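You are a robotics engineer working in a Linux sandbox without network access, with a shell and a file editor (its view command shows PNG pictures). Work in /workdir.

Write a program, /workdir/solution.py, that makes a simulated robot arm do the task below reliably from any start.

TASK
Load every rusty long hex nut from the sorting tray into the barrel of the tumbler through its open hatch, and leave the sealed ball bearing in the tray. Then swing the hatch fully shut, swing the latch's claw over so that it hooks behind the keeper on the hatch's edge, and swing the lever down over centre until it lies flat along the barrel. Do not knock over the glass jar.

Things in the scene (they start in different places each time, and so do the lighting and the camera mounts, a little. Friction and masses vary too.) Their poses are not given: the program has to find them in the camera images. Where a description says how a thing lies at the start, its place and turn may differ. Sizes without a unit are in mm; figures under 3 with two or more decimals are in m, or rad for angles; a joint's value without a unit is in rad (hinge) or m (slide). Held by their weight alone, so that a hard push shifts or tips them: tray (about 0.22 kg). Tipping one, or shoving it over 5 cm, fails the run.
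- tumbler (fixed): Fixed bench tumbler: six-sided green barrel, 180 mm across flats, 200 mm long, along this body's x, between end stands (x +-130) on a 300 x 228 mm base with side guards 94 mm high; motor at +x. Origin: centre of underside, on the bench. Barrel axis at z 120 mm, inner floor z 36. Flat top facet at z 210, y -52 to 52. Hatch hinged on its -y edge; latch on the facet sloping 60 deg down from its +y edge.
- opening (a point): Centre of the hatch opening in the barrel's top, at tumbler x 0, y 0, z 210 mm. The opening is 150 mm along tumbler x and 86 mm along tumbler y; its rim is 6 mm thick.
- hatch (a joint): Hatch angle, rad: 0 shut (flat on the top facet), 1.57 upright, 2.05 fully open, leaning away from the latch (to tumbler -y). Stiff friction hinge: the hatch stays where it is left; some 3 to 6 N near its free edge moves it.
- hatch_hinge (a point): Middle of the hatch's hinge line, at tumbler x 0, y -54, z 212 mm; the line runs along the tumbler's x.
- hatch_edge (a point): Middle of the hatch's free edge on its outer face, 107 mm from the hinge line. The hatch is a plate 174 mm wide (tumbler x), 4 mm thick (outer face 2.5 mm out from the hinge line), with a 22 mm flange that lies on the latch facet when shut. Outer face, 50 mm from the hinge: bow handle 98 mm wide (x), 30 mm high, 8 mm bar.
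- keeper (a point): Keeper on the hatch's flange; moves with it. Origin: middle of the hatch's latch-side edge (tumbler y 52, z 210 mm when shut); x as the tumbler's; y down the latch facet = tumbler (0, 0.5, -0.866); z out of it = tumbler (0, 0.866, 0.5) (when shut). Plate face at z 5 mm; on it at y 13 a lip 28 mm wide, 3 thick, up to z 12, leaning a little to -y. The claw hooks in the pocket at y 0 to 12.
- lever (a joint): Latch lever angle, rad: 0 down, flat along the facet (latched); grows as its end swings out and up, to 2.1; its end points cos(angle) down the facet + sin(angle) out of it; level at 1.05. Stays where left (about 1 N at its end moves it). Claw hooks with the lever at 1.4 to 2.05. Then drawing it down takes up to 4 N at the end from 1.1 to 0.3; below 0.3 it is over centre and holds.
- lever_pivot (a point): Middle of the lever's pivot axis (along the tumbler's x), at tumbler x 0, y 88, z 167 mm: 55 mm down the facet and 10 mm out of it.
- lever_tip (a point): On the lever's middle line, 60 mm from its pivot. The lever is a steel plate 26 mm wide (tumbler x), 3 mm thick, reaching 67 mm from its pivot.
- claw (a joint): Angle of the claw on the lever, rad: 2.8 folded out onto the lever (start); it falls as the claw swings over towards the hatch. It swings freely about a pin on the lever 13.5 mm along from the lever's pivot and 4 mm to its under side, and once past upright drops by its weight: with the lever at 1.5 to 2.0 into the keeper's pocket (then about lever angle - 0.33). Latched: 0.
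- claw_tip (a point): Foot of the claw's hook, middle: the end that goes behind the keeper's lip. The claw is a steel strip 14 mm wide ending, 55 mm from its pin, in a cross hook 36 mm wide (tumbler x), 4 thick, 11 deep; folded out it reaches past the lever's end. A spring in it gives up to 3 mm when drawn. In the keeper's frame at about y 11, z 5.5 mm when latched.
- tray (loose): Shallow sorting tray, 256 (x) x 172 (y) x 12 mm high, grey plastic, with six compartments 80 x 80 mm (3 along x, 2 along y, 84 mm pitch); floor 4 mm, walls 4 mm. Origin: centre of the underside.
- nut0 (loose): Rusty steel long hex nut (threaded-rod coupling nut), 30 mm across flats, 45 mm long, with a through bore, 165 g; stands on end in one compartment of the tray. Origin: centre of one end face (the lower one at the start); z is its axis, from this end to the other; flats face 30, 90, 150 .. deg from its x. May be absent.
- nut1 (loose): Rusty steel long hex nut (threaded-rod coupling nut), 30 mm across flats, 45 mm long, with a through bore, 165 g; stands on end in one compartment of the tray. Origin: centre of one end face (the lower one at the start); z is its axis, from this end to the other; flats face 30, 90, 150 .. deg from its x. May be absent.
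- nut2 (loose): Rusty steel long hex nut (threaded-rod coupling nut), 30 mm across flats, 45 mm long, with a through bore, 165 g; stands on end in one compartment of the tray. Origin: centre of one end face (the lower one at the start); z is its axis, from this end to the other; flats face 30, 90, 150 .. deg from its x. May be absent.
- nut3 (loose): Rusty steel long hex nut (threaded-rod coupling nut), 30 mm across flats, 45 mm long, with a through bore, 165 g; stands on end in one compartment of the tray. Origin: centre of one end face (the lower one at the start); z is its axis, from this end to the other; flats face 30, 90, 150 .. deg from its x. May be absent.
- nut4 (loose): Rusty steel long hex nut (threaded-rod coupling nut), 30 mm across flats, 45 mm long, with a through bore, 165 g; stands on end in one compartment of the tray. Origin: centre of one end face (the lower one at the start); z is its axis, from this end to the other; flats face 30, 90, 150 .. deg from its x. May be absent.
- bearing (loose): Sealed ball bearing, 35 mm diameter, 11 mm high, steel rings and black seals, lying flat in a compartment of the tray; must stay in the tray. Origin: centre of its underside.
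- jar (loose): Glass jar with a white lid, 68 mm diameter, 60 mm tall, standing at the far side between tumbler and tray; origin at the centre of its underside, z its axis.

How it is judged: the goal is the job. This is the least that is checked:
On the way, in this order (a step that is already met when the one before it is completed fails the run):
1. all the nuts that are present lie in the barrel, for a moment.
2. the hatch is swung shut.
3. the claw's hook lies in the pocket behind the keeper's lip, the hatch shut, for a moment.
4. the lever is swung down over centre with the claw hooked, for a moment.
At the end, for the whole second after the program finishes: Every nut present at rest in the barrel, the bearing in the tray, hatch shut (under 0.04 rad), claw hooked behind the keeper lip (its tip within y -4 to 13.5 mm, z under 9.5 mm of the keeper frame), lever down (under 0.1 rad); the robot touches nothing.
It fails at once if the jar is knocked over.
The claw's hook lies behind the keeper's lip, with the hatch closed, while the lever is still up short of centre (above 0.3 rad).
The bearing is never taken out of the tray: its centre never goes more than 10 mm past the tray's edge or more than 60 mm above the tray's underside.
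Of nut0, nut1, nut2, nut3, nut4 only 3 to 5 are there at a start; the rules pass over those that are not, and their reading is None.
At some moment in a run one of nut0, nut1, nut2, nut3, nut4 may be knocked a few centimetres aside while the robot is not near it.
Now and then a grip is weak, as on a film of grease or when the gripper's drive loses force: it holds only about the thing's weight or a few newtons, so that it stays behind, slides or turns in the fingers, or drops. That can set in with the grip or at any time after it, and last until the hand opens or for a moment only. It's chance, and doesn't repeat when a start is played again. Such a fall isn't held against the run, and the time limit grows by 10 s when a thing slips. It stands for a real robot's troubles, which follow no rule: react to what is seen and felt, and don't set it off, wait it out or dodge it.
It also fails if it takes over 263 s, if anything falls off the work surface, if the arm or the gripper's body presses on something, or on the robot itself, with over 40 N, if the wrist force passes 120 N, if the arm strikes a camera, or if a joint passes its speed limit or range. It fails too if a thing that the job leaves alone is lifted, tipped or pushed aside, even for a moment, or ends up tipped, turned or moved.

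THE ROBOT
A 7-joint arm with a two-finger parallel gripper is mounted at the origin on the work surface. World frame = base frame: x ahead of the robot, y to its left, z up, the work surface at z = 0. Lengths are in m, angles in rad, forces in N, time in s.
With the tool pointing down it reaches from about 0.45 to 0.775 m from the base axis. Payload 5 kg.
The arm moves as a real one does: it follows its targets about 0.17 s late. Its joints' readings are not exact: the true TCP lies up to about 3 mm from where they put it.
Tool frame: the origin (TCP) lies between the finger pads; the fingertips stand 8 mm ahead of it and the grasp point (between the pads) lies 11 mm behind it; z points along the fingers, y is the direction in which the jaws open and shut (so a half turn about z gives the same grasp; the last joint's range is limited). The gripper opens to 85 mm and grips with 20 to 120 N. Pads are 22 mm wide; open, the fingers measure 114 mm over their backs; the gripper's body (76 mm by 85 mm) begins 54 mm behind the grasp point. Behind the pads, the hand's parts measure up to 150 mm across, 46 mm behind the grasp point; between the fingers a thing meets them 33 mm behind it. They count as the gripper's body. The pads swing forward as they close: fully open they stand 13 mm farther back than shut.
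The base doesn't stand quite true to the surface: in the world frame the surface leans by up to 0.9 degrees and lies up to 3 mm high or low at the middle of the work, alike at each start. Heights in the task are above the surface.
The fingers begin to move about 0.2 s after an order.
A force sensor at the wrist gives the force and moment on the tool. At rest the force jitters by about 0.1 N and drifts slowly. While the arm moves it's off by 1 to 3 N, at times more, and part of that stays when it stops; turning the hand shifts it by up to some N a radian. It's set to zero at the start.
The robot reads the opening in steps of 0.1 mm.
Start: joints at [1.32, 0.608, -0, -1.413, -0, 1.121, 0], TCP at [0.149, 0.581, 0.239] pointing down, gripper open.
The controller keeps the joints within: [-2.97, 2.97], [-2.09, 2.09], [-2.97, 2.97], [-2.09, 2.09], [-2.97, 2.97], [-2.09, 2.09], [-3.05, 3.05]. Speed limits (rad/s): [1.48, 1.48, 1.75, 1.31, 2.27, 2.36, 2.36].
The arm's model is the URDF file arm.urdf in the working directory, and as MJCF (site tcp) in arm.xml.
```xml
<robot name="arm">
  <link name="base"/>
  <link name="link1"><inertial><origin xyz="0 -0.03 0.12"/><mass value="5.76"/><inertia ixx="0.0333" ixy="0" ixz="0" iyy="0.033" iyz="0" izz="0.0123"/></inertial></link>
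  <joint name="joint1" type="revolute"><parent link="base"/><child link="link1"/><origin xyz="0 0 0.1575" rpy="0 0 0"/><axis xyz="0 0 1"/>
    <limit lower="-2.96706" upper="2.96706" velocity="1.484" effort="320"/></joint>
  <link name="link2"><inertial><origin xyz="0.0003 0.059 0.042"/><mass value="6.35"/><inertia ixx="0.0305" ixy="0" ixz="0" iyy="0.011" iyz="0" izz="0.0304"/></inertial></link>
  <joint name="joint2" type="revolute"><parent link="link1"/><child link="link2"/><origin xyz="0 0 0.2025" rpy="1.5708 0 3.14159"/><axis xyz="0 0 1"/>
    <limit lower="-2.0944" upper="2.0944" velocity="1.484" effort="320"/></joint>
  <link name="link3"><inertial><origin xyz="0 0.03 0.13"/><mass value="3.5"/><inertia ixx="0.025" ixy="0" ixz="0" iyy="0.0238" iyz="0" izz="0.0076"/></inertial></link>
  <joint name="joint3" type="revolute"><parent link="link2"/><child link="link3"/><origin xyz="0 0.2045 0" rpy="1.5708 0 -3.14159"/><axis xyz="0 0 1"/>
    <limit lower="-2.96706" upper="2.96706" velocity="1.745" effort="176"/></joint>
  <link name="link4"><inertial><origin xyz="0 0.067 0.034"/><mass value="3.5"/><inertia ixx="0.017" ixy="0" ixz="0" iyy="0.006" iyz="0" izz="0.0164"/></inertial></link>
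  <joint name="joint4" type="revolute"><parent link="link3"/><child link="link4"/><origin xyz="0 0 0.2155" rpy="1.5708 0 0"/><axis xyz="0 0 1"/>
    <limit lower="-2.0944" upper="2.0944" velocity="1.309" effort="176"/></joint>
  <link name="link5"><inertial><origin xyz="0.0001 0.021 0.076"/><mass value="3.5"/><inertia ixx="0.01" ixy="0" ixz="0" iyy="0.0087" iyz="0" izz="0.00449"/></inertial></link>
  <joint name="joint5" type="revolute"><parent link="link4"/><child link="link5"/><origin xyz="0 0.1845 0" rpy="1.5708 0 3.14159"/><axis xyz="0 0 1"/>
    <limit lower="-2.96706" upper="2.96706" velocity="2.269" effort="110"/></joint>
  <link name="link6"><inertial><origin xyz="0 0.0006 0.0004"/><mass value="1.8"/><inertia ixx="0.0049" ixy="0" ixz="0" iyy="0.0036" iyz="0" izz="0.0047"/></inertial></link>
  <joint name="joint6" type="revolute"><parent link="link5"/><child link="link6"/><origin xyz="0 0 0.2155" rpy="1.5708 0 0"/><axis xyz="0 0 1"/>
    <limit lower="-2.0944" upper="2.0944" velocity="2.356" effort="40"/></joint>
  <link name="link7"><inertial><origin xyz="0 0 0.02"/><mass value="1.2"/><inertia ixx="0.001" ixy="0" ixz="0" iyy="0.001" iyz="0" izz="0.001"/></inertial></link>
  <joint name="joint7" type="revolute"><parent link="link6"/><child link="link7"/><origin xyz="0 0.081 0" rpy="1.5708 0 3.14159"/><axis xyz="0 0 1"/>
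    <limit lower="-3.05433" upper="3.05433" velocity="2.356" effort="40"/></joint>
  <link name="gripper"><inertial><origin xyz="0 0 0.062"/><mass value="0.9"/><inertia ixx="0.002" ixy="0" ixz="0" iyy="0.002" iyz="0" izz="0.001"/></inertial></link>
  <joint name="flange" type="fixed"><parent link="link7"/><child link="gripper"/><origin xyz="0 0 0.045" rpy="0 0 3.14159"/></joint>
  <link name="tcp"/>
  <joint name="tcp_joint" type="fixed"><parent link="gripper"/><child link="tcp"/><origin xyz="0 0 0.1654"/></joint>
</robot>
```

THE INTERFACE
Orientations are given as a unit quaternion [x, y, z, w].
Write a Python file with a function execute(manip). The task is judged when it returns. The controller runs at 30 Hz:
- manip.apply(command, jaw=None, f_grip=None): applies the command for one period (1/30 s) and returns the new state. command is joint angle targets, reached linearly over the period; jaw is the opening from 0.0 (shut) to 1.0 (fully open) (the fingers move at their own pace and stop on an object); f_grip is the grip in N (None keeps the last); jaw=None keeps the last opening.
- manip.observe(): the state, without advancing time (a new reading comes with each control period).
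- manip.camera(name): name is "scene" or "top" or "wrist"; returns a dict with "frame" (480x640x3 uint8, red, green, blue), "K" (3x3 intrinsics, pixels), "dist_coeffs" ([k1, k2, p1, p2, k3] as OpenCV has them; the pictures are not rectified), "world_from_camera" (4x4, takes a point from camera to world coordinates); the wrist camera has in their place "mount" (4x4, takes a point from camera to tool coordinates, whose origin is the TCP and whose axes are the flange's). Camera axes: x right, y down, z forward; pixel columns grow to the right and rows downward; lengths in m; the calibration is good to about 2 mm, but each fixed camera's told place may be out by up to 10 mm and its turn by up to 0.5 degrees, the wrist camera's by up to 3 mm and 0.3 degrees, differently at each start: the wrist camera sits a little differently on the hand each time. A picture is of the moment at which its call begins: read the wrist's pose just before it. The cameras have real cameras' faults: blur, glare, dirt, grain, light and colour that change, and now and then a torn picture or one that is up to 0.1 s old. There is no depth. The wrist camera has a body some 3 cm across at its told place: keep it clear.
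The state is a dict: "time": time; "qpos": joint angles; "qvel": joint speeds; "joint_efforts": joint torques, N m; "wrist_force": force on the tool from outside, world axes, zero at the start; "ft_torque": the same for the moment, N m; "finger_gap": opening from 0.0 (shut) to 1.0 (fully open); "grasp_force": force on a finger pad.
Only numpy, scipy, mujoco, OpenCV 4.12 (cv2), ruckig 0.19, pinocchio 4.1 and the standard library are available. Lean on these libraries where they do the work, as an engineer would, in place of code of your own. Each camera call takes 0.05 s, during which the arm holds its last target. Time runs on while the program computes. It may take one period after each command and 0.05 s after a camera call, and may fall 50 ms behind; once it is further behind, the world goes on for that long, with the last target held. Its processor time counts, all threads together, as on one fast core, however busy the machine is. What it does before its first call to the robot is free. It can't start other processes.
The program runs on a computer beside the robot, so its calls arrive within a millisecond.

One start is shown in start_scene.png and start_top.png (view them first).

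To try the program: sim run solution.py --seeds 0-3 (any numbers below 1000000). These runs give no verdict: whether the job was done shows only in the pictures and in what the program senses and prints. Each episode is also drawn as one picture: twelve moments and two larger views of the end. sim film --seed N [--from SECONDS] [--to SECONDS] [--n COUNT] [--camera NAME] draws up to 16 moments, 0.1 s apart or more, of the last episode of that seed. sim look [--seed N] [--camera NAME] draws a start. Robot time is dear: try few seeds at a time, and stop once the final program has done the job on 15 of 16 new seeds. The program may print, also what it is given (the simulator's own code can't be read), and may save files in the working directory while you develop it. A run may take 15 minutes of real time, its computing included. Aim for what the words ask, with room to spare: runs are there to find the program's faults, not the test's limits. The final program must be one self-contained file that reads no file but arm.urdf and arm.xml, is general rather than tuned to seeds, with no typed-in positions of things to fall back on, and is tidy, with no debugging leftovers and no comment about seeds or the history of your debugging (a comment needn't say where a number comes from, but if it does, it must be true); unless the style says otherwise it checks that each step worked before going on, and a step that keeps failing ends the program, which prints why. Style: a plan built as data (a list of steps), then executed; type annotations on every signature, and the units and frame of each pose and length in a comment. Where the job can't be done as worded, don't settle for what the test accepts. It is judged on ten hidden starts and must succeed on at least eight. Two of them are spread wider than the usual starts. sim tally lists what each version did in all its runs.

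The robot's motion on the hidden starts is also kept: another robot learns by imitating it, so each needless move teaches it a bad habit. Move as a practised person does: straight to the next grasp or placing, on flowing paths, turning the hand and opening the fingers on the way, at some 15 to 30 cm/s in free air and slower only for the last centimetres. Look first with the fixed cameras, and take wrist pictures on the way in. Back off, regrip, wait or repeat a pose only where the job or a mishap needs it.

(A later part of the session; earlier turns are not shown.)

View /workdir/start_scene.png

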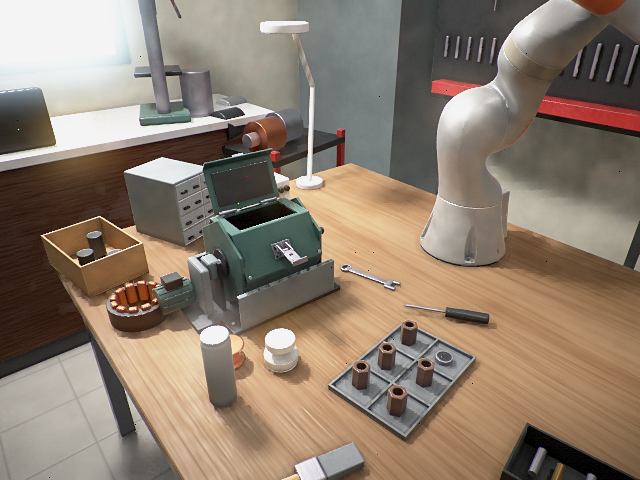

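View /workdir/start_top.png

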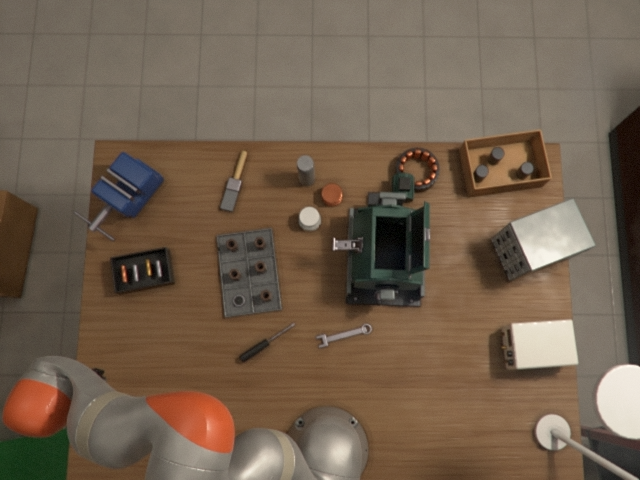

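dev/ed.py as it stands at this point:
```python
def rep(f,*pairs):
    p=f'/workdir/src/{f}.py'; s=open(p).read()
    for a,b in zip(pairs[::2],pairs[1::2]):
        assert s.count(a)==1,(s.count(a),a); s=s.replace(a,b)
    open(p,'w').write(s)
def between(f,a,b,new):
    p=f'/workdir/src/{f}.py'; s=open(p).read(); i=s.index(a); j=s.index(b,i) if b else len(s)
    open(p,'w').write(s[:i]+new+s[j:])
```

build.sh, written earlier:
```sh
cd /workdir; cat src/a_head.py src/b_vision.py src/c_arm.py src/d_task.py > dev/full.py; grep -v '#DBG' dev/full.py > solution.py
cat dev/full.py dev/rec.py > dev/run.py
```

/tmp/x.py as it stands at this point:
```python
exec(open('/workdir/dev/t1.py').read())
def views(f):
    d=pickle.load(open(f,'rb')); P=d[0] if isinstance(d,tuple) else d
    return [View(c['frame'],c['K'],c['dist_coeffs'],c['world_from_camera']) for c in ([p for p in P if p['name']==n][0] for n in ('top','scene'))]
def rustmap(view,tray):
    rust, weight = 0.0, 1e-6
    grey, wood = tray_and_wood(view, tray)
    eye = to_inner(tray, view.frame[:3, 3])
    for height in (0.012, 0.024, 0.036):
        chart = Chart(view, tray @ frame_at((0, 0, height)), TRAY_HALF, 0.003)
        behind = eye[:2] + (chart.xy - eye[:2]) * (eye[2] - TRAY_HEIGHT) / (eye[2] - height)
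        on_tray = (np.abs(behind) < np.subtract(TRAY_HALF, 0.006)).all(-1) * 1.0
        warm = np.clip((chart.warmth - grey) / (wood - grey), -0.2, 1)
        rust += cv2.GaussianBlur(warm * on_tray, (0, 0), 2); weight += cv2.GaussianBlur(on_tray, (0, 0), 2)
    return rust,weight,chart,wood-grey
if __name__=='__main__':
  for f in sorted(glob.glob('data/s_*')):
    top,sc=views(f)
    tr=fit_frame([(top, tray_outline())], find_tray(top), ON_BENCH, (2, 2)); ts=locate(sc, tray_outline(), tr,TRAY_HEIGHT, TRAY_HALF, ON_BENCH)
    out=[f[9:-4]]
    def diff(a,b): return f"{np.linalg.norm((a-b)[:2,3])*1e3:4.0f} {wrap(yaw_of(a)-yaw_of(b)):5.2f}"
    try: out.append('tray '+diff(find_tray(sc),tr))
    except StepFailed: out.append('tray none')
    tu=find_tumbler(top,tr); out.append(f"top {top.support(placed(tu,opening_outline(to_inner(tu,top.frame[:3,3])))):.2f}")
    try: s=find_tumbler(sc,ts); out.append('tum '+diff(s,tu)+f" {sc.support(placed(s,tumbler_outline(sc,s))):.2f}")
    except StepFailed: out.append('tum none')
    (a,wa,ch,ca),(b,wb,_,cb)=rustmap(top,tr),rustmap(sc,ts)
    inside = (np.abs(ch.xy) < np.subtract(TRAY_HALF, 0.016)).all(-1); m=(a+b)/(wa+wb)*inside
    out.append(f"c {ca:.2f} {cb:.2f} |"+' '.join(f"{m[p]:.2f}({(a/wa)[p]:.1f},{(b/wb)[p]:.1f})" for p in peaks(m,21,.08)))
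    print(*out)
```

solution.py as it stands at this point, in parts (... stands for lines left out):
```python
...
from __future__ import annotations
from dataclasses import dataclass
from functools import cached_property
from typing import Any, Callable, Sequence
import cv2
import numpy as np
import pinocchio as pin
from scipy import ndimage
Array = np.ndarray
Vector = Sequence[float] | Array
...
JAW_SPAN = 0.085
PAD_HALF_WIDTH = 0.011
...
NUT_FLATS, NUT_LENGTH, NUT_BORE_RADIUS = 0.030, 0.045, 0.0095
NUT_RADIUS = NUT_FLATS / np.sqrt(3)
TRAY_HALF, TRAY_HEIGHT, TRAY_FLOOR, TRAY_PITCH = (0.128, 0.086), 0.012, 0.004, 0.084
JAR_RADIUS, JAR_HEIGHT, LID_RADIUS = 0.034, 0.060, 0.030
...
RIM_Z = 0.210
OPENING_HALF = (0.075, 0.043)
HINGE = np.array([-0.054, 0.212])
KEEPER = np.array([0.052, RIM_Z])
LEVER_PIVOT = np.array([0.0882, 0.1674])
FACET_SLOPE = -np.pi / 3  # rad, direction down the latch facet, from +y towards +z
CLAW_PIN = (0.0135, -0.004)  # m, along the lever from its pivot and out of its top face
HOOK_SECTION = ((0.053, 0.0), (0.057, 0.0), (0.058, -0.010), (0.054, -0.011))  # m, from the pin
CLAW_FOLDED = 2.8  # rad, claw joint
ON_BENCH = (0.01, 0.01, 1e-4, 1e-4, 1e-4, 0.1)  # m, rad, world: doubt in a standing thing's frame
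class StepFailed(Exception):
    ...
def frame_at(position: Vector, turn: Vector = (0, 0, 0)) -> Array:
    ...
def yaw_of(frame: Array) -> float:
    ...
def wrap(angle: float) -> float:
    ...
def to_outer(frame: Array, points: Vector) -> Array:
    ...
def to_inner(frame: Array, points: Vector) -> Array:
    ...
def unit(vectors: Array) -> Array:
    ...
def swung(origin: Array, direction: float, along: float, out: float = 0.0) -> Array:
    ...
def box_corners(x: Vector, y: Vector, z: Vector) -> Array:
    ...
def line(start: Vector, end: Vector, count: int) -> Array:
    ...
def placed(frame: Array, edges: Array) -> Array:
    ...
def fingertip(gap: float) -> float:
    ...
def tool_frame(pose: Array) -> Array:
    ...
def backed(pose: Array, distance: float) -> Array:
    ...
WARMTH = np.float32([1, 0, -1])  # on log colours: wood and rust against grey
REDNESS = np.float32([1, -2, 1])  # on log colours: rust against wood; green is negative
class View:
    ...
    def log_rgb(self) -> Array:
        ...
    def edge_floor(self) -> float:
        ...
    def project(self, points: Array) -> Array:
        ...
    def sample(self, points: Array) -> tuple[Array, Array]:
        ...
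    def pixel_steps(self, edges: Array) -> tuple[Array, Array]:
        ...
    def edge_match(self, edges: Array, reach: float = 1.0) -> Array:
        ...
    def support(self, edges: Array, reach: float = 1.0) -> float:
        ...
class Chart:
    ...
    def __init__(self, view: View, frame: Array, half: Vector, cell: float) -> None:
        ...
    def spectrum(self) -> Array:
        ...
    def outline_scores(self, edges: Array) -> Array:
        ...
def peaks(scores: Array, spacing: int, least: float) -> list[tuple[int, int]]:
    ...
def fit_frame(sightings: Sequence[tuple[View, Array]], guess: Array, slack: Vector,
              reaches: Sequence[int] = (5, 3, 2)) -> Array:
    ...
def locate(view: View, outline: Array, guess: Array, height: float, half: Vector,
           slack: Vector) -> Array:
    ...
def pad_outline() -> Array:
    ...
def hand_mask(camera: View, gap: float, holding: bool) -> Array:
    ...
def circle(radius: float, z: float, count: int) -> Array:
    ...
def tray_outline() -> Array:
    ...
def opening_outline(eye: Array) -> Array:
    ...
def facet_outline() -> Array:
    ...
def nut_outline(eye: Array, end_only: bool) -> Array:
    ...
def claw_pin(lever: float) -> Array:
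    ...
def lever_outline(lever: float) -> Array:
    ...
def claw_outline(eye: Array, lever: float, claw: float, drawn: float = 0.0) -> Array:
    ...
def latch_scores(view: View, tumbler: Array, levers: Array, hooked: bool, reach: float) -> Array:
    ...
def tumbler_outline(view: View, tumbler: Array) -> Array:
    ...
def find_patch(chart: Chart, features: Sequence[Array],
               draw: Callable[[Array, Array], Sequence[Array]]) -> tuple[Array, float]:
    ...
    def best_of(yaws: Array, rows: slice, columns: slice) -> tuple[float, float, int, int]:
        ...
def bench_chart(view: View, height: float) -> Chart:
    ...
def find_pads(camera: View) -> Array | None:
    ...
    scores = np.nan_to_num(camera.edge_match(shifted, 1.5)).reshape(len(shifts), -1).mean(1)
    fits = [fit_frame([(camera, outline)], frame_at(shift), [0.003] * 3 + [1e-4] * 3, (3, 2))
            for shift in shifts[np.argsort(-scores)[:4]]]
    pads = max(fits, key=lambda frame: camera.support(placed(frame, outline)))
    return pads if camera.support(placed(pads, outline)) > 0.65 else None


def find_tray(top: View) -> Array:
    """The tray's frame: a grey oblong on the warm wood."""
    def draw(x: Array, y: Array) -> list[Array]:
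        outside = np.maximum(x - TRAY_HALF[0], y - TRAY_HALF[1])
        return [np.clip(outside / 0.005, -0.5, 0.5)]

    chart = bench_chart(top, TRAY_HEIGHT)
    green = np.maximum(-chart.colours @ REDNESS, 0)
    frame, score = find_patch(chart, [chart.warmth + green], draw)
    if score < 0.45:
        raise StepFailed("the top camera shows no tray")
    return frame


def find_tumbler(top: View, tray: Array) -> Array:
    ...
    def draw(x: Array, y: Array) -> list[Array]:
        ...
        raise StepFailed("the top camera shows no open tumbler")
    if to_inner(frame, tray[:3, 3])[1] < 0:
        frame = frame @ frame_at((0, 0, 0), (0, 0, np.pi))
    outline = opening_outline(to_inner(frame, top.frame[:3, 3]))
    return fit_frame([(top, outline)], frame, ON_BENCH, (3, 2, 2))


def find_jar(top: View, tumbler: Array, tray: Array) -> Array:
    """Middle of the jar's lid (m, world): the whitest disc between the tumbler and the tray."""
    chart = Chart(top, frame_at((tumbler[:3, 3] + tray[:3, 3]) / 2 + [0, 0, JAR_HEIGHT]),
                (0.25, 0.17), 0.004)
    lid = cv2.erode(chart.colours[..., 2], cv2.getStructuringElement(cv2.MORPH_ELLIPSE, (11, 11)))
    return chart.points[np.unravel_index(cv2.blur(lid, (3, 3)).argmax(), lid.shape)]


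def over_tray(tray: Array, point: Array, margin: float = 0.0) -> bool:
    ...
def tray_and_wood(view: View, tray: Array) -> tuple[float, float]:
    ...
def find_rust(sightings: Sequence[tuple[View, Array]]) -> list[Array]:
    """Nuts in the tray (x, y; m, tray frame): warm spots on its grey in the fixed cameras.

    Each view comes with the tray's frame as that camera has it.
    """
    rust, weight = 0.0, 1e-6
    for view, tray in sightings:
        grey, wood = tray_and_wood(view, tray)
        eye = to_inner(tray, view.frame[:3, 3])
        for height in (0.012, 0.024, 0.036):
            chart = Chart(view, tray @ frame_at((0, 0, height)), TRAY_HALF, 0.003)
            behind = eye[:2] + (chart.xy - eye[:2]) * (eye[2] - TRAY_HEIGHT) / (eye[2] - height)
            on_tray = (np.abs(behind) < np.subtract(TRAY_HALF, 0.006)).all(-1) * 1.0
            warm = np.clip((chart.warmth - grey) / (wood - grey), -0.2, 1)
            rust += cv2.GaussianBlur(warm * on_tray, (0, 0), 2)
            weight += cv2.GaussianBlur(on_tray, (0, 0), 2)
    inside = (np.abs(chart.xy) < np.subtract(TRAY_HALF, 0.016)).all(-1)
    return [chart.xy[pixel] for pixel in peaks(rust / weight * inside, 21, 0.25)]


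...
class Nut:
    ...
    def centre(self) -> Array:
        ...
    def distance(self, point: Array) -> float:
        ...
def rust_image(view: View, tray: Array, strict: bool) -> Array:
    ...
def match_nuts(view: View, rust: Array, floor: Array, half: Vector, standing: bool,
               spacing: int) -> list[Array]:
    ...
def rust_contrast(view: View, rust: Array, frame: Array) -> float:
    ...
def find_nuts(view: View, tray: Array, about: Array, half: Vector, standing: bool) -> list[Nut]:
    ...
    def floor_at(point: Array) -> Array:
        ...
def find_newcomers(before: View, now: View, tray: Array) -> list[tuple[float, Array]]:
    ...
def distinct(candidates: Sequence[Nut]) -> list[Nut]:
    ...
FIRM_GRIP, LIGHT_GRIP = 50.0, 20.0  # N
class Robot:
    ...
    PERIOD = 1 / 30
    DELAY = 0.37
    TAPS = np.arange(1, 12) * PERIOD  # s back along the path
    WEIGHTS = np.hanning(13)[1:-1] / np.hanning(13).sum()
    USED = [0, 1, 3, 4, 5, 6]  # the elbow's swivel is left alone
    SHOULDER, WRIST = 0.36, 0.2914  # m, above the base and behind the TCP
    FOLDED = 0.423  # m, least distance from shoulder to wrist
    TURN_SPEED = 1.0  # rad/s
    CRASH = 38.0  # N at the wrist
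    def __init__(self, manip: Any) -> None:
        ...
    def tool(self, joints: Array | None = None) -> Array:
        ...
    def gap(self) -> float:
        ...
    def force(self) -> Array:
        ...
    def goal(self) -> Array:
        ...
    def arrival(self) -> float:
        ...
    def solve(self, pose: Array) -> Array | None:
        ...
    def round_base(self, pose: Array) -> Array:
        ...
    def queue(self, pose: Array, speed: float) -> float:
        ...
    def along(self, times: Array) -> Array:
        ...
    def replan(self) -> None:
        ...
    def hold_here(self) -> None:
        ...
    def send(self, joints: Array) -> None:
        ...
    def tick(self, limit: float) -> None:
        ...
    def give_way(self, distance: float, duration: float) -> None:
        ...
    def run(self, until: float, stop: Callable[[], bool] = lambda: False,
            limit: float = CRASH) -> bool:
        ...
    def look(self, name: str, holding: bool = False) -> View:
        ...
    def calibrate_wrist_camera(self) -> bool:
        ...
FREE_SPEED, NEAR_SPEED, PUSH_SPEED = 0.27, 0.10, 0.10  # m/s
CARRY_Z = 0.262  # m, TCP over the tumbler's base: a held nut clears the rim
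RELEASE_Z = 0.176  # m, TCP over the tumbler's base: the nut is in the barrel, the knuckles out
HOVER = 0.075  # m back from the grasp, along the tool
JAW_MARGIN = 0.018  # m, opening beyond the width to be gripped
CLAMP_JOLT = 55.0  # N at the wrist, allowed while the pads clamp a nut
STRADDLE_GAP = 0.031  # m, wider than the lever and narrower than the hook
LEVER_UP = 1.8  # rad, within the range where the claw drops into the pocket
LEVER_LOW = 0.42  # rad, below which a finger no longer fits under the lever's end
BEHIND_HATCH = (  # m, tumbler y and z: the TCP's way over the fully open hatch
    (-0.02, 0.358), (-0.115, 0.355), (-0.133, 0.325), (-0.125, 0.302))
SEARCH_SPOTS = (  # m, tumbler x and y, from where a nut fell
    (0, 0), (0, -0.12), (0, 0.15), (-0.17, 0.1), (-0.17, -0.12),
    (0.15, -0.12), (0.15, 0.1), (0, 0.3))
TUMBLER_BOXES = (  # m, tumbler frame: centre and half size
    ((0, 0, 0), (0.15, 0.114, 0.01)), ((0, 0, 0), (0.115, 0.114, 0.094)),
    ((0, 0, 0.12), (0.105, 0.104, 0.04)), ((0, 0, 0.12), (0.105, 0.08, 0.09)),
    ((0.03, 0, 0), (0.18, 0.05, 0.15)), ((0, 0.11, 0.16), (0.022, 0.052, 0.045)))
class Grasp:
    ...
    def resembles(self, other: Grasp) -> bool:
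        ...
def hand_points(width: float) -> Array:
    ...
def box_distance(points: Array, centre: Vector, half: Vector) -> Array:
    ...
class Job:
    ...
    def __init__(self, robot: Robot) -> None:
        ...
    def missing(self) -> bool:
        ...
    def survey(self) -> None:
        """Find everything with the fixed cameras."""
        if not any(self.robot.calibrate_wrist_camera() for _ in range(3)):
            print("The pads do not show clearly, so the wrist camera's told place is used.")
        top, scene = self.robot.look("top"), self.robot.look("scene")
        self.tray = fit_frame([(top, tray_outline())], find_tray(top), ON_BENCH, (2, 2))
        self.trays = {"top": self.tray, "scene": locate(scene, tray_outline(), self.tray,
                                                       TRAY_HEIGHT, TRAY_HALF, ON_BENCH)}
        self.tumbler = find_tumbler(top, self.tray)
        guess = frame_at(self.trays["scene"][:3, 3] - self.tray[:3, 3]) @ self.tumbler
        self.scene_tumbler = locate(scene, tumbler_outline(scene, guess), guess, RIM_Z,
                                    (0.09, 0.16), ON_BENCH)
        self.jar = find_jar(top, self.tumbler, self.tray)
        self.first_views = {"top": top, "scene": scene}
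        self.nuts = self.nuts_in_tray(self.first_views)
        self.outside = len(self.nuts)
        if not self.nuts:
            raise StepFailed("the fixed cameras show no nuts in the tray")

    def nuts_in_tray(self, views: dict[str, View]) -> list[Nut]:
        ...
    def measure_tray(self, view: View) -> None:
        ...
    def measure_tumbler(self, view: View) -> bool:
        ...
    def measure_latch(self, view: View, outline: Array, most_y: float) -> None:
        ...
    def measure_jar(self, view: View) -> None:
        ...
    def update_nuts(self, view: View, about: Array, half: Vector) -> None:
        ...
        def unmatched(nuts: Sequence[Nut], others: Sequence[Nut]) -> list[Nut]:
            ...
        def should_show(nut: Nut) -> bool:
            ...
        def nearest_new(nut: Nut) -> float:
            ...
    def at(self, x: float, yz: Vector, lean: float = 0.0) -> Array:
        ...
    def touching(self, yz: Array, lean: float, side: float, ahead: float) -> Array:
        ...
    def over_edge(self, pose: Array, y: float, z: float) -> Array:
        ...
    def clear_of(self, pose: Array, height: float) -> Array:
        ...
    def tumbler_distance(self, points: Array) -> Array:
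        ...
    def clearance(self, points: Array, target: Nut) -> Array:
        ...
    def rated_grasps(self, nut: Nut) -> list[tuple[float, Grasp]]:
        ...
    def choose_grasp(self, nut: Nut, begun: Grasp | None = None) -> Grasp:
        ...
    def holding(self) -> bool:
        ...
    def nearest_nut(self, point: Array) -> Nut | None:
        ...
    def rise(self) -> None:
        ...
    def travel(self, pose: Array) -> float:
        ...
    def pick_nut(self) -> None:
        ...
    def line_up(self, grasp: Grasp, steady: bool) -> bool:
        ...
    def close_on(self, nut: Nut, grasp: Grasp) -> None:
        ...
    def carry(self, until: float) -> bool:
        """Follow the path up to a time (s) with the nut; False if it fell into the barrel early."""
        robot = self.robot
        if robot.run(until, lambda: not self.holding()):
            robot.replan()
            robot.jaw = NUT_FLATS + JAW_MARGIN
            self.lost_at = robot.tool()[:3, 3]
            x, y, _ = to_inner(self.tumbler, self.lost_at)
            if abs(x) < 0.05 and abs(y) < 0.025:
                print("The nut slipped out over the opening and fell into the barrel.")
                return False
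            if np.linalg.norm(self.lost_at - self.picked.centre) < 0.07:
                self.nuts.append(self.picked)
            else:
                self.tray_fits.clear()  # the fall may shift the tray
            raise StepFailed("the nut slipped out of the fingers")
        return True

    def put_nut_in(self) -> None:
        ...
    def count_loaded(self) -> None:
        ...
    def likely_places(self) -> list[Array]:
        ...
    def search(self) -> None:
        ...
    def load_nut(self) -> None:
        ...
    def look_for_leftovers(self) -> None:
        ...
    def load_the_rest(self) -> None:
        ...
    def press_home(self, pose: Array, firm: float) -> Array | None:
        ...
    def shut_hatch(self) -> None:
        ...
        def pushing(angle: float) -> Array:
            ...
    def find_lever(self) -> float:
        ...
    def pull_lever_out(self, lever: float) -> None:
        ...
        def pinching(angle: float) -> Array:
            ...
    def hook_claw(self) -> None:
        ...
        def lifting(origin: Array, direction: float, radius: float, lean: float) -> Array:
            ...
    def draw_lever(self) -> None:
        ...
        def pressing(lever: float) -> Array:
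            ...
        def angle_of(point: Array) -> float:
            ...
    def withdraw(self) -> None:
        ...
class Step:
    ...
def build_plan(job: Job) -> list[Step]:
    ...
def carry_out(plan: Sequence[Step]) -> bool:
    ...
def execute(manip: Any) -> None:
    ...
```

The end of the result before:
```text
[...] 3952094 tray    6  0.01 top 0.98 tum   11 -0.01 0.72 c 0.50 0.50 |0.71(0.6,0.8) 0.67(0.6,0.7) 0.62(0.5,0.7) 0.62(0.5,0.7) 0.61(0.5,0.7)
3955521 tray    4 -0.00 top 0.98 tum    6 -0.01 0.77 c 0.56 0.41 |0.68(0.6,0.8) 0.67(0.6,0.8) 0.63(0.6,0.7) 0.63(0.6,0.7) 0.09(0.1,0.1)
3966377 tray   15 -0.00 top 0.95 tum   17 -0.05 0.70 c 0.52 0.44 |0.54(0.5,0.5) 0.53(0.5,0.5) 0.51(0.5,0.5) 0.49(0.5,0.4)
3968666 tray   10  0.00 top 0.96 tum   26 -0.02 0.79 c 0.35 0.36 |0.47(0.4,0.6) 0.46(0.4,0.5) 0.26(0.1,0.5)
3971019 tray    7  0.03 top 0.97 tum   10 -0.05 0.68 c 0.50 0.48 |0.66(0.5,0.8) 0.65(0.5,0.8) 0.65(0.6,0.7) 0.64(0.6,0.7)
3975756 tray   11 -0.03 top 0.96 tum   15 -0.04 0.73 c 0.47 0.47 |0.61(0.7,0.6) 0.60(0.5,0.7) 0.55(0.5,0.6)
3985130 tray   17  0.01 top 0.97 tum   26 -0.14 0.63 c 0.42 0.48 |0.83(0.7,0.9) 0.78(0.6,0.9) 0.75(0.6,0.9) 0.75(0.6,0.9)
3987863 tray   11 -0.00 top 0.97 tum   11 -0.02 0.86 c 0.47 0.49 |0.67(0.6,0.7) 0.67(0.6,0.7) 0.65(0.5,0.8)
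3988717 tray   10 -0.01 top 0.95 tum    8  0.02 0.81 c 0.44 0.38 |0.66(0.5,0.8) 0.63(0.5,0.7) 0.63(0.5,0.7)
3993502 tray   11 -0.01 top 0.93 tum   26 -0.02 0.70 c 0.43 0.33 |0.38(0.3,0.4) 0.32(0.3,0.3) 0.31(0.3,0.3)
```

```bash
cd /workdir && cat > /tmp/x.py <<'E'
__name__='x'; exec(open('/workdir/dev/surv.py').read())
def tum(top,tray,mode):
    def draw(x,y):
        outside = np.maximum(x - OPENING_HALF[0], y - OPENING_HALF[1])
        opening = np.clip(0.5 - outside / 0.005, 0, 1)
        return [hp(np.float32(((x < 0.1) & (y < 0.1)) - opening)), hp(np.float32(-opening))]
    hp=(lambda a:a-cv2.blur(a,(mode,mode))) if mode else (lambda a:a)
    chart = bench_chart(top, RIM_Z)
    red, green, _ = cv2.split(chart.colours)
    frame, score = find_patch(chart, [hp(np.clip(green - red, 0, 0.3)), hp(green)], draw)
    if to_inner(frame, tray[:3, 3])[1] < 0: frame = frame @ frame_at((0, 0, 0), (0, 0, np.pi))
    o=opening_outline(to_inner(frame, top.frame[:3, 3]))
    frame=fit_frame([(top, o)], frame, ON_BENCH, (3, 2, 2))
    return frame,score,top.support(placed(frame,o))
def tume(top,tray):
    chart=Chart(top, frame_at((0.55, 0, RIM_Z)), (0.3, 0.6), 0.004)
    red, green, _ = cv2.split(chart.colours)
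    yaws=np.arange(-26,26)*.06
    sc=np.array([chart.outline_scores(placed(chart.frame@frame_at((0,0,-RIM_Z),(0,0,y)),opening_outline(np.array([0,0,1.]))[np.r_[0:16,32:56,80:96,112:136]])) for y in yaws])
    w,*p=np.unravel_index(sc.argmax(),sc.shape); frame=frame_at((*chart.points[tuple(p)][:2],0),(0,0,yaws[w]))
    o=opening_outline(to_inner(frame, top.frame[:3, 3]))
    frame=fit_frame([(top, o)], frame, ON_BENCH, (3, 2, 2))
    return frame,sc.max(),top.support(placed(frame,o))
for f in sorted(glob.glob('data/s_*')):
    top,sc=views(f); tr=find_tray(top); out=[f[9:-4]]
    for v in (top,sc):
      for m in (0,13,'e'):
        t=time.process_time(); fr,s,su=tume(v,tr) if m=='e' else tum(v,tr,m);t=time.process_time()-t
        out.append(f"| {yaw_of(fr):5.2f} {s:.2f} {su:.2f}")
    print(*out)
print(t)
E
python /tmp/x.py
```

```text
8278371 |  0.11 0.73 0.97 |  0.11 0.59 0.96 |  0.11 0.93 0.97 |  0.06 0.51 0.82 |  0.19 0.31 0.74 |  0.09 0.74 0.81
8278540 | -0.17 0.64 0.96 | -0.17 0.39 0.96 | -1.39 0.92 0.79 | -0.17 0.55 0.86 | -0.17 0.47 0.85 | -0.17 0.83 0.86
8278979 | -0.09 0.73 0.97 | -0.09 0.57 0.97 | -0.08 0.92 0.97 | -0.09 0.57 0.75 | -0.09 0.40 0.76 | -0.09 0.70 0.75
8278992 | -0.01 0.66 0.98 | -0.01 0.51 0.98 | -0.01 0.94 0.97 | -0.01 0.59 0.84 |  0.01 0.33 0.85 |  0.02 0.77 0.85
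8300554 |  0.01 0.66 0.95 |  0.01 0.47 0.95 |  0.01 0.91 0.95 |  0.00 0.57 0.87 |  0.00 0.42 0.86 |  0.00 0.80 0.86
8302180 |  0.12 0.72 0.96 |  0.12 0.53 0.96 |  0.12 0.92 0.96 |  0.07 0.55 0.80 |  0.08 0.32 0.80 |  0.12 0.76 0.85
8302560 | -0.10 0.69 0.97 | -0.10 0.51 0.97 | -0.10 0.92 0.97 | -0.12 0.56 0.85 | -0.11 0.40 0.85 | -0.11 0.80 0.85
8305228 | -0.11 0.67 0.95 | -0.12 0.50 0.96 | -0.11 0.91 0.96 | -0.15 0.49 0.82 | -0.14 0.33 0.80 | -0.13 0.81 0.80
8317764 | -0.14 0.72 0.93 | -0.14 0.58 0.93 | -0.14 0.93 0.93 | -0.15 0.63 0.86 | -0.14 0.39 0.86 | -0.13 0.81 0.85
8323634 |  0.08 0.65 0.95 |  0.08 0.46 0.95 |  0.08 0.91 0.95 |  0.10 0.44 0.83 |  0.09 0.31 0.83 |  0.10 0.76 0.83
8323955 | -0.13 0.57 0.93 | -0.13 0.39 0.93 | -0.13 0.87 0.93 | -0.13 0.53 0.85 | -0.12 0.39 0.85 | -0.12 0.82 0.85
8324610 | -0.10 0.72 0.97 | -0.10 0.51 0.97 | -0.10 0.91 0.97 | -0.11 0.60 0.83 | -0.11 0.41 0.83 | -0.10 0.82 0.83
8331778 |  0.15 0.64 0.96 |  0.15 0.41 0.96 |  0.15 0.91 0.96 | -0.42 0.43 0.22 |  0.12 0.28 0.59 | -0.51 0.63 0.45
8337765 | -0.18 0.66 0.96 | -0.18 0.41 0.97 | -0.18 0.89 0.97 | -0.19 0.52 0.79 | -0.19 0.38 0.79 |  0.35 0.80 0.54
3800433 |  0.16 0.63 0.97 |  0.16 0.45 0.97 |  0.16 0.91 0.97 | -0.25 0.37 0.39 |  0.15 0.23 0.69 |  0.38 0.75 0.54
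3888240 |  0.14 0.64 0.96 |  0.15 0.40 0.96 |  0.14 0.91 0.96 |  0.13 0.50 0.74 |  0.13 0.32 0.74 |  0.36 0.83 0.54
3888940 | -0.10 0.68 0.95 | -0.10 0.42 0.95 | -0.10 0.91 0.96 | -0.15 0.55 0.83 | -0.14 0.43 0.83 | -0.13 0.78 0.81
3889239 | -0.13 0.58 0.97 | -0.13 0.41 0.97 | -0.13 0.92 0.97 | -0.14 0.50 0.83 | -0.14 0.42 0.83 | -0.14 0.85 0.83
3890127 | -0.16 0.71 0.95 | -0.16 0.51 0.95 | -0.16 0.88 0.95 | -0.17 0.62 0.83 | -0.17 0.43 0.83 | -0.16 0.78 0.83
3911151 |  0.16 0.64 0.93 |  0.16 0.43 0.93 |  0.16 0.85 0.93 |  0.14 0.50 0.87 |  0.14 0.33 0.87 |  0.14 0.79 0.87
3911527 | -0.06 0.68 0.97 | -0.06 0.57 0.97 | -0.06 0.92 0.97 | -0.08 0.53 0.85 | -0.09 0.33 0.86 | -0.08 0.71 0.85
3912761 | -0.06 0.62 0.98 | -0.06 0.48 0.98 | -0.07 0.94 0.97 | -0.09 0.60 0.88 | -0.05 0.37 0.89 | -0.07 0.83 0.88
3913444 |  0.05 0.66 0.98 |  0.05 0.48 0.98 |  0.04 0.94 0.98 |  0.06 0.50 0.81 |  0.07 0.34 0.80 |  0.07 0.71 0.80
3929552 | -0.18 0.65 0.96 | -0.18 0.44 0.96 | -0.19 0.92 0.97 | -0.18 0.61 0.89 | -0.19 0.39 0.89 | -0.20 0.81 0.89
3932786 | -0.07 0.69 0.96 | -0.07 0.51 0.96 | -0.07 0.91 0.96 | -0.08 0.57 0.83 | -0.08 0.43 0.83 |  0.36 0.77 0.49
3934899 | -0.09 0.72 0.97 | -0.09 0.55 0.97 | -0.09 0.90 0.97 | -0.11 0.62 0.85 | -0.10 0.44 0.86 | -0.11 0.80 0.86
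3937208 | -1.16 0.41 0.34 |  0.17 0.34 0.74 |  0.18 0.80 0.74 |  0.18 0.35 0.71 |  0.18 0.24 0.70 |  0.35 0.79 0.53
3948429 | -0.17 0.68 0.91 | -0.17 0.47 0.91 | -1.37 0.88 0.75 | -0.17 0.58 0.81 | -0.15 0.45 0.81 | -0.16 0.79 0.81
3949780 |  0.07 0.53 0.97 |  0.07 0.42 0.97 |  0.08 0.91 0.97 |  0.08 0.47 0.80 |  0.08 0.35 0.79 |  0.07 0.72 0.80
3952094 | -0.00 0.74 0.98 | -0.00 0.56 0.98 |  0.00 0.96 0.98 | -0.01 0.59 0.81 | -0.01 0.40 0.81 | -0.01 0.76 0.81
3955521 |  0.02 0.63 0.98 |  0.02 0.48 0.98 |  0.01 0.93 0.98 |  0.01 0.56 0.89 |  0.01 0.40 0.89 |  0.01 0.85 0.89
3966377 | -0.03 0.63 0.95 | -0.03 0.43 0.95 | -0.04 0.93 0.95 | -0.08 0.39 0.80 | -0.02 0.35 0.79 | -0.03 0.72 0.79
3968666 | -0.04 0.64 0.96 | -0.04 0.52 0.96 | -0.04 0.90 0.96 | -0.06 0.61 0.89 | -0.06 0.47 0.89 | -0.06 0.81 0.89
3971019 | -0.18 0.72 0.97 | -0.18 0.50 0.97 | -0.19 0.92 0.97 | -0.24 0.52 0.79 | -0.24 0.30 0.76 | -0.22 0.81 0.79
3975756 | -0.12 0.62 0.96 | -0.12 0.37 0.97 | -0.12 0.91 0.96 | -0.16 0.50 0.81 | -0.16 0.41 0.82 |  0.35 0.84 0.55
3985130 | -0.02 0.64 0.97 | -0.02 0.50 0.97 | -0.04 0.93 0.98 | -0.15 0.58 0.74 | -0.04 0.34 0.70 | -0.52 0.78 0.43
3987863 | -0.19 0.69 0.97 | -0.19 0.54 0.97 | -0.19 0.92 0.97 | -0.20 0.62 0.89 | -0.20 0.42 0.89 | -0.20 0.83 0.89
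3988717 | -0.11 0.68 0.95 | -0.11 0.52 0.95 | -1.37 0.91 0.76 | -0.09 0.62 0.89 | -0.12 0.40 0.87 | -0.11 0.84 0.87
3993502 |  0.19 0.56 0.93 |  0.19 0.42 0.93 |  0.18 0.87 0.93 |  0.17 0.41 0.81 |  0.18 0.29 0.81 |  0.19 0.83 0.81
0.1682301709999976
```

```bash
cd /workdir && python - <<'E'
import sys; sys.path.insert(0,'dev')
from ed import *
between('b_vision','def find_tray(top','def find_jar(','''def find_tray(view: View) -> Array | None:
    """The tray's frame, a grey oblong on the warm wood; None if a fixed camera shows none."""
    def draw(x: Array, y: Array) -> list[Array]:
        outside = np.maximum(x - TRAY_HALF[0], y - TRAY_HALF[1])
        return [np.clip(outside / 0.005, -0.5, 0.5)]

    chart = bench_chart(view, TRAY_HEIGHT)
    green = np.maximum(-chart.colours @ REDNESS, 0)
    frame, score = find_patch(chart, [chart.warmth + green], draw)
    print("trayscore", round(score, 2), end=" ")  #DBG
    return fit_frame([(view, tray_outline())], frame, ON_BENCH, (2, 2)) if score > 0.45 else None


def find_tumbler(view: View, tray: Array) -> Array | None:
    """The tumbler's frame, a dark opening in a green barrel; None if a fixed camera shows none.

    Its latch is taken to face the tray.
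    """
    def detail(*images: Array) -> list[Array]:
        """The images less their local means, which glare shifts."""
        return [image - cv2.blur(image, (13, 13)) for image in images]

    def draw(x: Array, y: Array) -> list[Array]:
        outside = np.maximum(x - OPENING_HALF[0], y - OPENING_HALF[1])
        opening = np.clip(0.5 - outside / 0.005, 0, 1)
        return detail(((x < 0.1) & (y < 0.1)) - opening, -opening)

    chart = bench_chart(view, RIM_Z)
    red, green, _ = cv2.split(chart.colours)
    frame, _ = find_patch(chart, detail(np.clip(green - red, 0, 0.3), green), draw)
    if to_inner(frame, tray[:3, 3])[1] < 0:
        frame = frame @ frame_at((0, 0, 0), (0, 0, np.pi))
    outline = opening_outline(to_inner(frame, view.frame[:3, 3]))
    frame = fit_frame([(view, outline)], frame, ON_BENCH, (3, 2, 2))
    return frame if view.support(placed(frame, outline)) > 0.55 else None


''')
rep('b_vision','''(wood - grey), -0.2, 1)''','''(wood - grey), -1, 1)''',
'''    return [chart.xy[pixel] for pixel in peaks(rust / weight * inside, 21, 0.25)]''','''    rust = rust / weight
    rust -= ndimage.median_filter(rust[::3, ::3], 9).repeat(3, 0).repeat(3, 1)[:len(rust), :rust.shape[1]]
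    print([round(float(rust[p]), 2) for p in peaks(rust * inside, 21, 0.05)], end=" ")  #DBG
    return [chart.xy[pixel] for pixel in peaks(rust * inside, 21, 0.18)]''')
between('d_task','        top, scene = self.robot.look("top")','        self.jar = find_jar','''        top, scene = self.robot.look("top"), self.robot.look("scene")
        trays = (find_tray(view) for view in (top, scene))
        self.tray = first_found(trays, "tray")
        self.trays = {"top": self.tray, "scene": locate(scene, tray_outline(), self.tray,
                                                       TRAY_HEIGHT, TRAY_HALF, ON_BENCH)}
        tumblers = (find_tumbler(view, self.tray) for view in (top, scene))
        self.tumbler = first_found(tumblers, "open tumbler")
        guess = frame_at(self.trays["scene"][:3, 3] - self.tray[:3, 3]) @ self.tumbler
        self.scene_tumbler = locate(scene, tumbler_outline(scene, guess), guess, RIM_Z,
                                    (0.09, 0.16), ON_BENCH)
''')
rep('d_task','''        trays = (find_tray(view) for view in (top, scene))
        self.tray = first_found(trays, "tray")
''','''        self.tray = first_found("tray", find_tray, top, scene)
''','''        tumblers = (find_tumbler(view, self.tray) for view in (top, scene))
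        self.tumbler = first_found(tumblers, "open tumbler")
''','''        self.tumbler = first_found("tumbler", lambda view: find_tumbler(view, self.tray),
                                   top, scene)
''','''            self.lost_at = robot.tool()[:3, 3]
''','''            self.lost_at = robot.tool()[:3, 3]
            self.outside = max(self.outside, len(self.nuts) + 1)
''')
rep('b_vision','def find_jar(','''def first_found(thing: str, find: Callable[[View], Array | None], *views: View) -> Array:
    """A thing's frame from the first of the views in which it is found."""
    for view in views:
        if (frame := find(view)) is not None:
            return frame
    raise StepFailed(f"the fixed cameras show no {thing}")


def find_jar(''')
E
sh dev/build.sh; cat > /tmp/x.py <<'E'
exec(open('/workdir/dev/t1.py').read())
class M:
    def __init__(s,P): s.P=P
    def observe(s): return s.P[0]['st']
    def camera(s,n): return [p for p in s.P if p['name']==n][0]
for f in sorted(glob.glob('data/s_*'))+sorted(glob.glob('data/r_*')):
    d=pickle.load(open(f,'rb')); P=d[0] if isinstance(d,tuple) else d
    j=Job(Robot(M(P))); print(f[7:-4],end=' ')
    t=time.process_time(); j.survey(); t=time.process_time()-t; sc=j.first_views['scene']
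    print(len(j.nuts),round(yaw_of(j.tumbler),2),round(sc.support(placed(j.scene_tumbler,tumbler_outline(sc,j.scene_tumbler))),2),round(t,2),end=' ')
    if f[5]=='r':
        F=[c for c in P if c['name']!='wrist']; i=[i for i,c in enumerate(F) if c['name']=='top'][-1]
        if i: print('END',end=' '); j.nuts_in_tray({c['name']:V(c) for c in F[i:i+2]})
    print()
E
python /tmp/x.py
```

```text
218278371 trayscore 0.95 [0.63, 0.62, 0.6, 0.6, 0.05] 4 0.11 0.75 0.56 
218278540 trayscore 0.91 [0.64, 0.62, 0.62, 0.56, 0.54] 5 -0.17 0.85 0.52 
218278979 trayscore 0.97 [0.56, 0.53, 0.49] 3 -0.09 0.71 0.51 
218278992 trayscore 0.95 [0.64, 0.64, 0.64, 0.57, 0.57, 0.08] 5 -0.01 0.78 0.51 
218300554 trayscore 0.88 [0.58, 0.49, 0.44, 0.1] 3 0.01 0.74 0.48 
218302180 trayscore 0.94 [0.59, 0.58, 0.57, 0.53, 0.3, 0.05] 5 0.12 0.74 0.49 
218302560 trayscore 0.95 [0.6, 0.57, 0.56, 0.5, 0.06] 4 -0.1 0.79 0.35 
218305228 trayscore 0.96 [0.57, 0.55, 0.54, 0.51, 0.48, 0.06] 5 -0.12 0.8 0.34 
218317764 trayscore 0.97 [0.52, 0.51, 0.44, 0.42] 4 -0.14 0.78 0.43 
218323634 trayscore 0.96 [0.49, 0.45, 0.41] 3 0.08 0.79 0.37 
218323955 trayscore 0.94 [0.46, 0.45, 0.39] 3 -0.13 0.86 0.33 
218324610 trayscore 0.95 [0.54, 0.5, 0.34] 3 -0.1 0.74 0.31 
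218331778 trayscore 0.94 [0.56, 0.53, 0.53, 0.5, 0.49, 0.07] 5 0.15 0.56 0.31 
218337765 trayscore 0.95 [0.46, 0.42, 0.41] 3 -0.18 0.81 0.31 
223800433 trayscore 0.96 [0.54, 0.54, 0.53, 0.48, 0.44] 5 0.16 0.6 0.29 
223888240 trayscore 0.93 [0.51, 0.51, 0.49, 0.46, 0.43, 0.07] 5 0.15 0.66 0.42 
223888940 trayscore 0.96 [0.59, 0.58, 0.55, 0.55, 0.52] 5 -0.1 0.79 0.46 
223889239 trayscore 0.93 [0.51, 0.5, 0.49, 0.48, 0.43, 0.08] 5 -0.13 0.83 0.37 
223890127 trayscore 0.95 [0.57, 0.56, 0.55, 0.49, 0.48, 0.11] 5 -0.16 0.79 0.34 
223911151 trayscore 0.93 [0.61, 0.55, 0.55, 0.47, 0.42] 5 0.16 0.78 0.38 
223911527 trayscore 0.95 [0.28, 0.27, 0.21, 0.18, 0.06] 3 -0.06 0.75 0.32 
223912761 trayscore 0.91 [0.65, 0.6, 0.57] 3 -0.06 0.85 0.32 
223913444 trayscore 0.96 [0.58, 0.53, 0.46, 0.45, 0.06] 4 0.05 0.71 0.34 
223929552 trayscore 0.94 [0.64, 0.58, 0.49] 3 -0.18 0.85 0.43 
223932786 trayscore 0.96 [0.49, 0.41, 0.37, 0.32, 0.06] 4 -0.07 0.77 0.43 
223934899 trayscore 0.92 [0.48, 0.47, 0.42, 0.41] 4 -0.09 0.8 0.42 
223937208 trayscore 0.85 [0.28, 0.28, 0.24, 0.22] 4 0.17 0.59 0.44 
223948429 trayscore 0.95 [0.43, 0.41, 0.32] 3 -0.17 0.77 0.44 
223949780 trayscore 0.95 [0.5, 0.45, 0.44] 3 0.07 0.73 0.43 
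223952094 trayscore 0.96 [0.63, 0.58, 0.57, 0.54, 0.54, 0.06] 5 -0.0 0.7 0.43 
223955521 trayscore 0.92 [0.63, 0.59, 0.59, 0.59, 0.09] 4 0.02 0.8 0.42 
223966377 trayscore 0.97 [0.44, 0.43, 0.43, 0.42] 4 -0.03 0.72 0.45 
223968666 trayscore 0.94 [0.39, 0.37, 0.25] 3 -0.04 0.8 0.45 
223971019 trayscore 0.96 [0.55, 0.55, 0.55, 0.52, 0.06] 4 -0.18 0.72 0.44 
223975756 trayscore 0.93 [0.53, 0.51, 0.48] 3 -0.16 0.75 0.63 
223985130 trayscore 0.94 [0.71, 0.7, 0.67, 0.66, 0.06] 4 -0.02 0.75 0.43 
223987863 trayscore 0.96 [0.59, 0.57, 0.56] 3 -0.19 0.88 0.43 
223988717 trayscore 0.94 [0.57, 0.56, 0.54] 3 -0.11 0.83 0.43 
223993502 trayscore 0.97 [0.32, 0.29, 0.28, 0.07] 3 0.19 0.71 0.44 
21916284 trayscore 0.94 [0.42, 0.38, 0.37, 0.35, 0.34] 5 -0.19 0.72 0.44 
21929885 trayscore 0.94 [0.42, 0.38, 0.37, 0.35, 0.34] 5 -0.19 0.72 0.42 END [] 
21953811 trayscore 0.96 [0.43, 0.42, 0.35] 3 -0.01 0.79 0.51 
21971554 trayscore 0.96 [0.43, 0.42, 0.34] 3 -0.01 0.78 0.44 END [] 
21976236 trayscore 0.94 [0.67, 0.63, 0.62, 0.6, 0.58, 0.05] 5 -0.01 0.78 0.42 END [0.06] 
21990026 trayscore 0.96 [0.43, 0.42, 0.35] 3 -0.01 0.79 0.43 END [] 
22008074 trayscore 0.97 [0.56, 0.55, 0.51] 3 -0.09 0.71 0.52 END [] 
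22008566 trayscore 0.89 [0.53, 0.46, 0.38, 0.05] 3 0.0 0.75 0.51 END [] 
22010605 trayscore 0.95 [0.62, 0.6, 0.6, 0.59, 0.06] 4 0.11 0.76 0.52 END [0.06] 
22011061 trayscore 0.91 [0.65, 0.63, 0.62, 0.55, 0.54] 5 -0.18 0.85 0.52 END [] 
22035643 trayscore 0.96 [0.57, 0.57, 0.54, 0.5, 0.48, 0.06] 5 -0.1 0.8 0.49 
22044220 trayscore 0.96 [0.59, 0.56, 0.55, 0.5, 0.07] 4 -0.1 0.79 0.41 END [0.11] 
22077293 trayscore 0.95 [0.61, 0.6, 0.55, 0.46, 0.33] 5 0.11 0.76 0.42 
22117224 trayscore 0.96 [0.57, 0.57, 0.54, 0.5, 0.48, 0.06] 5 -0.1 0.8 0.47 END [0.07] 
22130325 trayscore 0.95 [0.61, 0.6, 0.55, 0.46, 0.33] 5 0.11 0.76 0.4 
22160310 trayscore 0.97 [0.53, 0.52, 0.45, 0.41] 4 -0.14 0.79 0.72 END [0.55, 0.51] 
22170556 trayscore 0.95 [0.47, 0.46, 0.41] 3 -0.13 0.85 0.51 END [] 
22189723 trayscore 0.94 [0.67, 0.63, 0.62, 0.6, 0.58, 0.05] 5 -0.01 0.78 0.44 END [] 
22241231 trayscore 0.95 [0.47, 0.46, 0.41] 3 -0.13 0.85 0.43 END [0.5, 0.16, 0.07, 0.07] 
22243495 trayscore 0.97 [0.53, 0.52, 0.45, 0.41] 4 -0.14 0.79 0.63 END [0.05] 
22342707 trayscore 0.95 [0.47, 0.46, 0.41] 3 -0.13 0.85 0.45 END []
```

```bash
cd /workdir && python - <<'E'
import sys; sys.path.insert(0,'dev')
from ed import *
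rep('b_vision','''(wood - grey), -1, 1)''','''(wood - grey), -0.2, 1)''','''    rust = rust / weight
    rust -= ndimage.median_filter(rust[::3, ::3], 9).repeat(3, 0).repeat(3, 1)[:len(rust), :rust.shape[1]]
''','','peaks(rust * inside, 21, 0.18)','peaks(rust / weight * inside, 21, 0.17)','[round(float(rust[p]), 2) for p in peaks(rust * inside, 21, 0.05)]','[round(float((rust/weight)[p]), 2) for p in peaks(rust / weight * inside, 21, 0.07)]')
E
sh dev/build.sh; python /tmp/x.py | grep "END\|3911527\|3937208"; sed -i '/trayscore/d;/rust\/weight)\[p\]/d' src/b_vision.py; sh dev/build.sh
for s in 404 405 406 410 411; do sim look --seed $s --camera top; done
```

```text
223911527 trayscore 0.95 [0.33, 0.31, 0.29, 0.21, 0.09] 4 -0.06 0.75 0.31 
223937208 trayscore 0.85 [0.31, 0.31, 0.29, 0.25] 4 0.17 0.59 0.3 
21929885 trayscore 0.94 [0.46, 0.44, 0.43, 0.39, 0.38] 5 -0.19 0.72 0.53 END [] 
21971554 trayscore 0.96 [0.52, 0.5, 0.39] 3 -0.01 0.78 0.52 END [] 
21976236 trayscore 0.94 [0.77, 0.71, 0.69, 0.68, 0.67] 5 -0.01 0.78 0.5 END [] 
21990026 trayscore 0.96 [0.52, 0.5, 0.4] 3 -0.01 0.79 0.52 END [] 
22008074 trayscore 0.97 [0.65, 0.65, 0.61] 3 -0.09 0.71 0.52 END [] 
22008566 trayscore 0.89 [0.6, 0.5, 0.44] 3 0.0 0.75 0.52 END [] 
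22010605 trayscore 0.95 [0.71, 0.7, 0.68, 0.67] 4 0.11 0.76 0.54 END [] 
22011061 trayscore 0.91 [0.72, 0.72, 0.72, 0.63, 0.62] 5 -0.18 0.85 0.52 END [] 
22044220 trayscore 0.96 [0.66, 0.64, 0.64, 0.61] 4 -0.1 0.79 0.52 END [0.12] 
22117224 trayscore 0.96 [0.63, 0.63, 0.62, 0.56, 0.55] 5 -0.1 0.8 0.53 END [] 
22160310 trayscore 0.97 [0.61, 0.59, 0.5, 0.48] 4 -0.14 0.79 0.74 END [0.62, 0.58] 
22170556 trayscore 0.95 [0.56, 0.53, 0.48] 3 -0.13 0.85 0.54 END [] 
22189723 trayscore 0.94 [0.77, 0.71, 0.69, 0.68, 0.67] 5 -0.01 0.78 0.53 END [] 
22241231 trayscore 0.95 [0.56, 0.53, 0.48] 3 -0.13 0.85 0.43 END [0.78, 0.51, 0.17, 0.11] 
22243495 trayscore 0.97 [0.61, 0.59, 0.5, 0.48] 4 -0.14 0.79 0.62 END [] 
22342707 trayscore 0.95 [0.56, 0.53, 0.48] 3 -0.13 0.85 0.45 END [] 
picture: /workdir/pics/look_14.png
picture: /workdir/pics/look_15.png
picture: /workdir/pics/look_16.png
picture: /workdir/pics/look_17.png
picture: /workdir/pics/look_18.png
```

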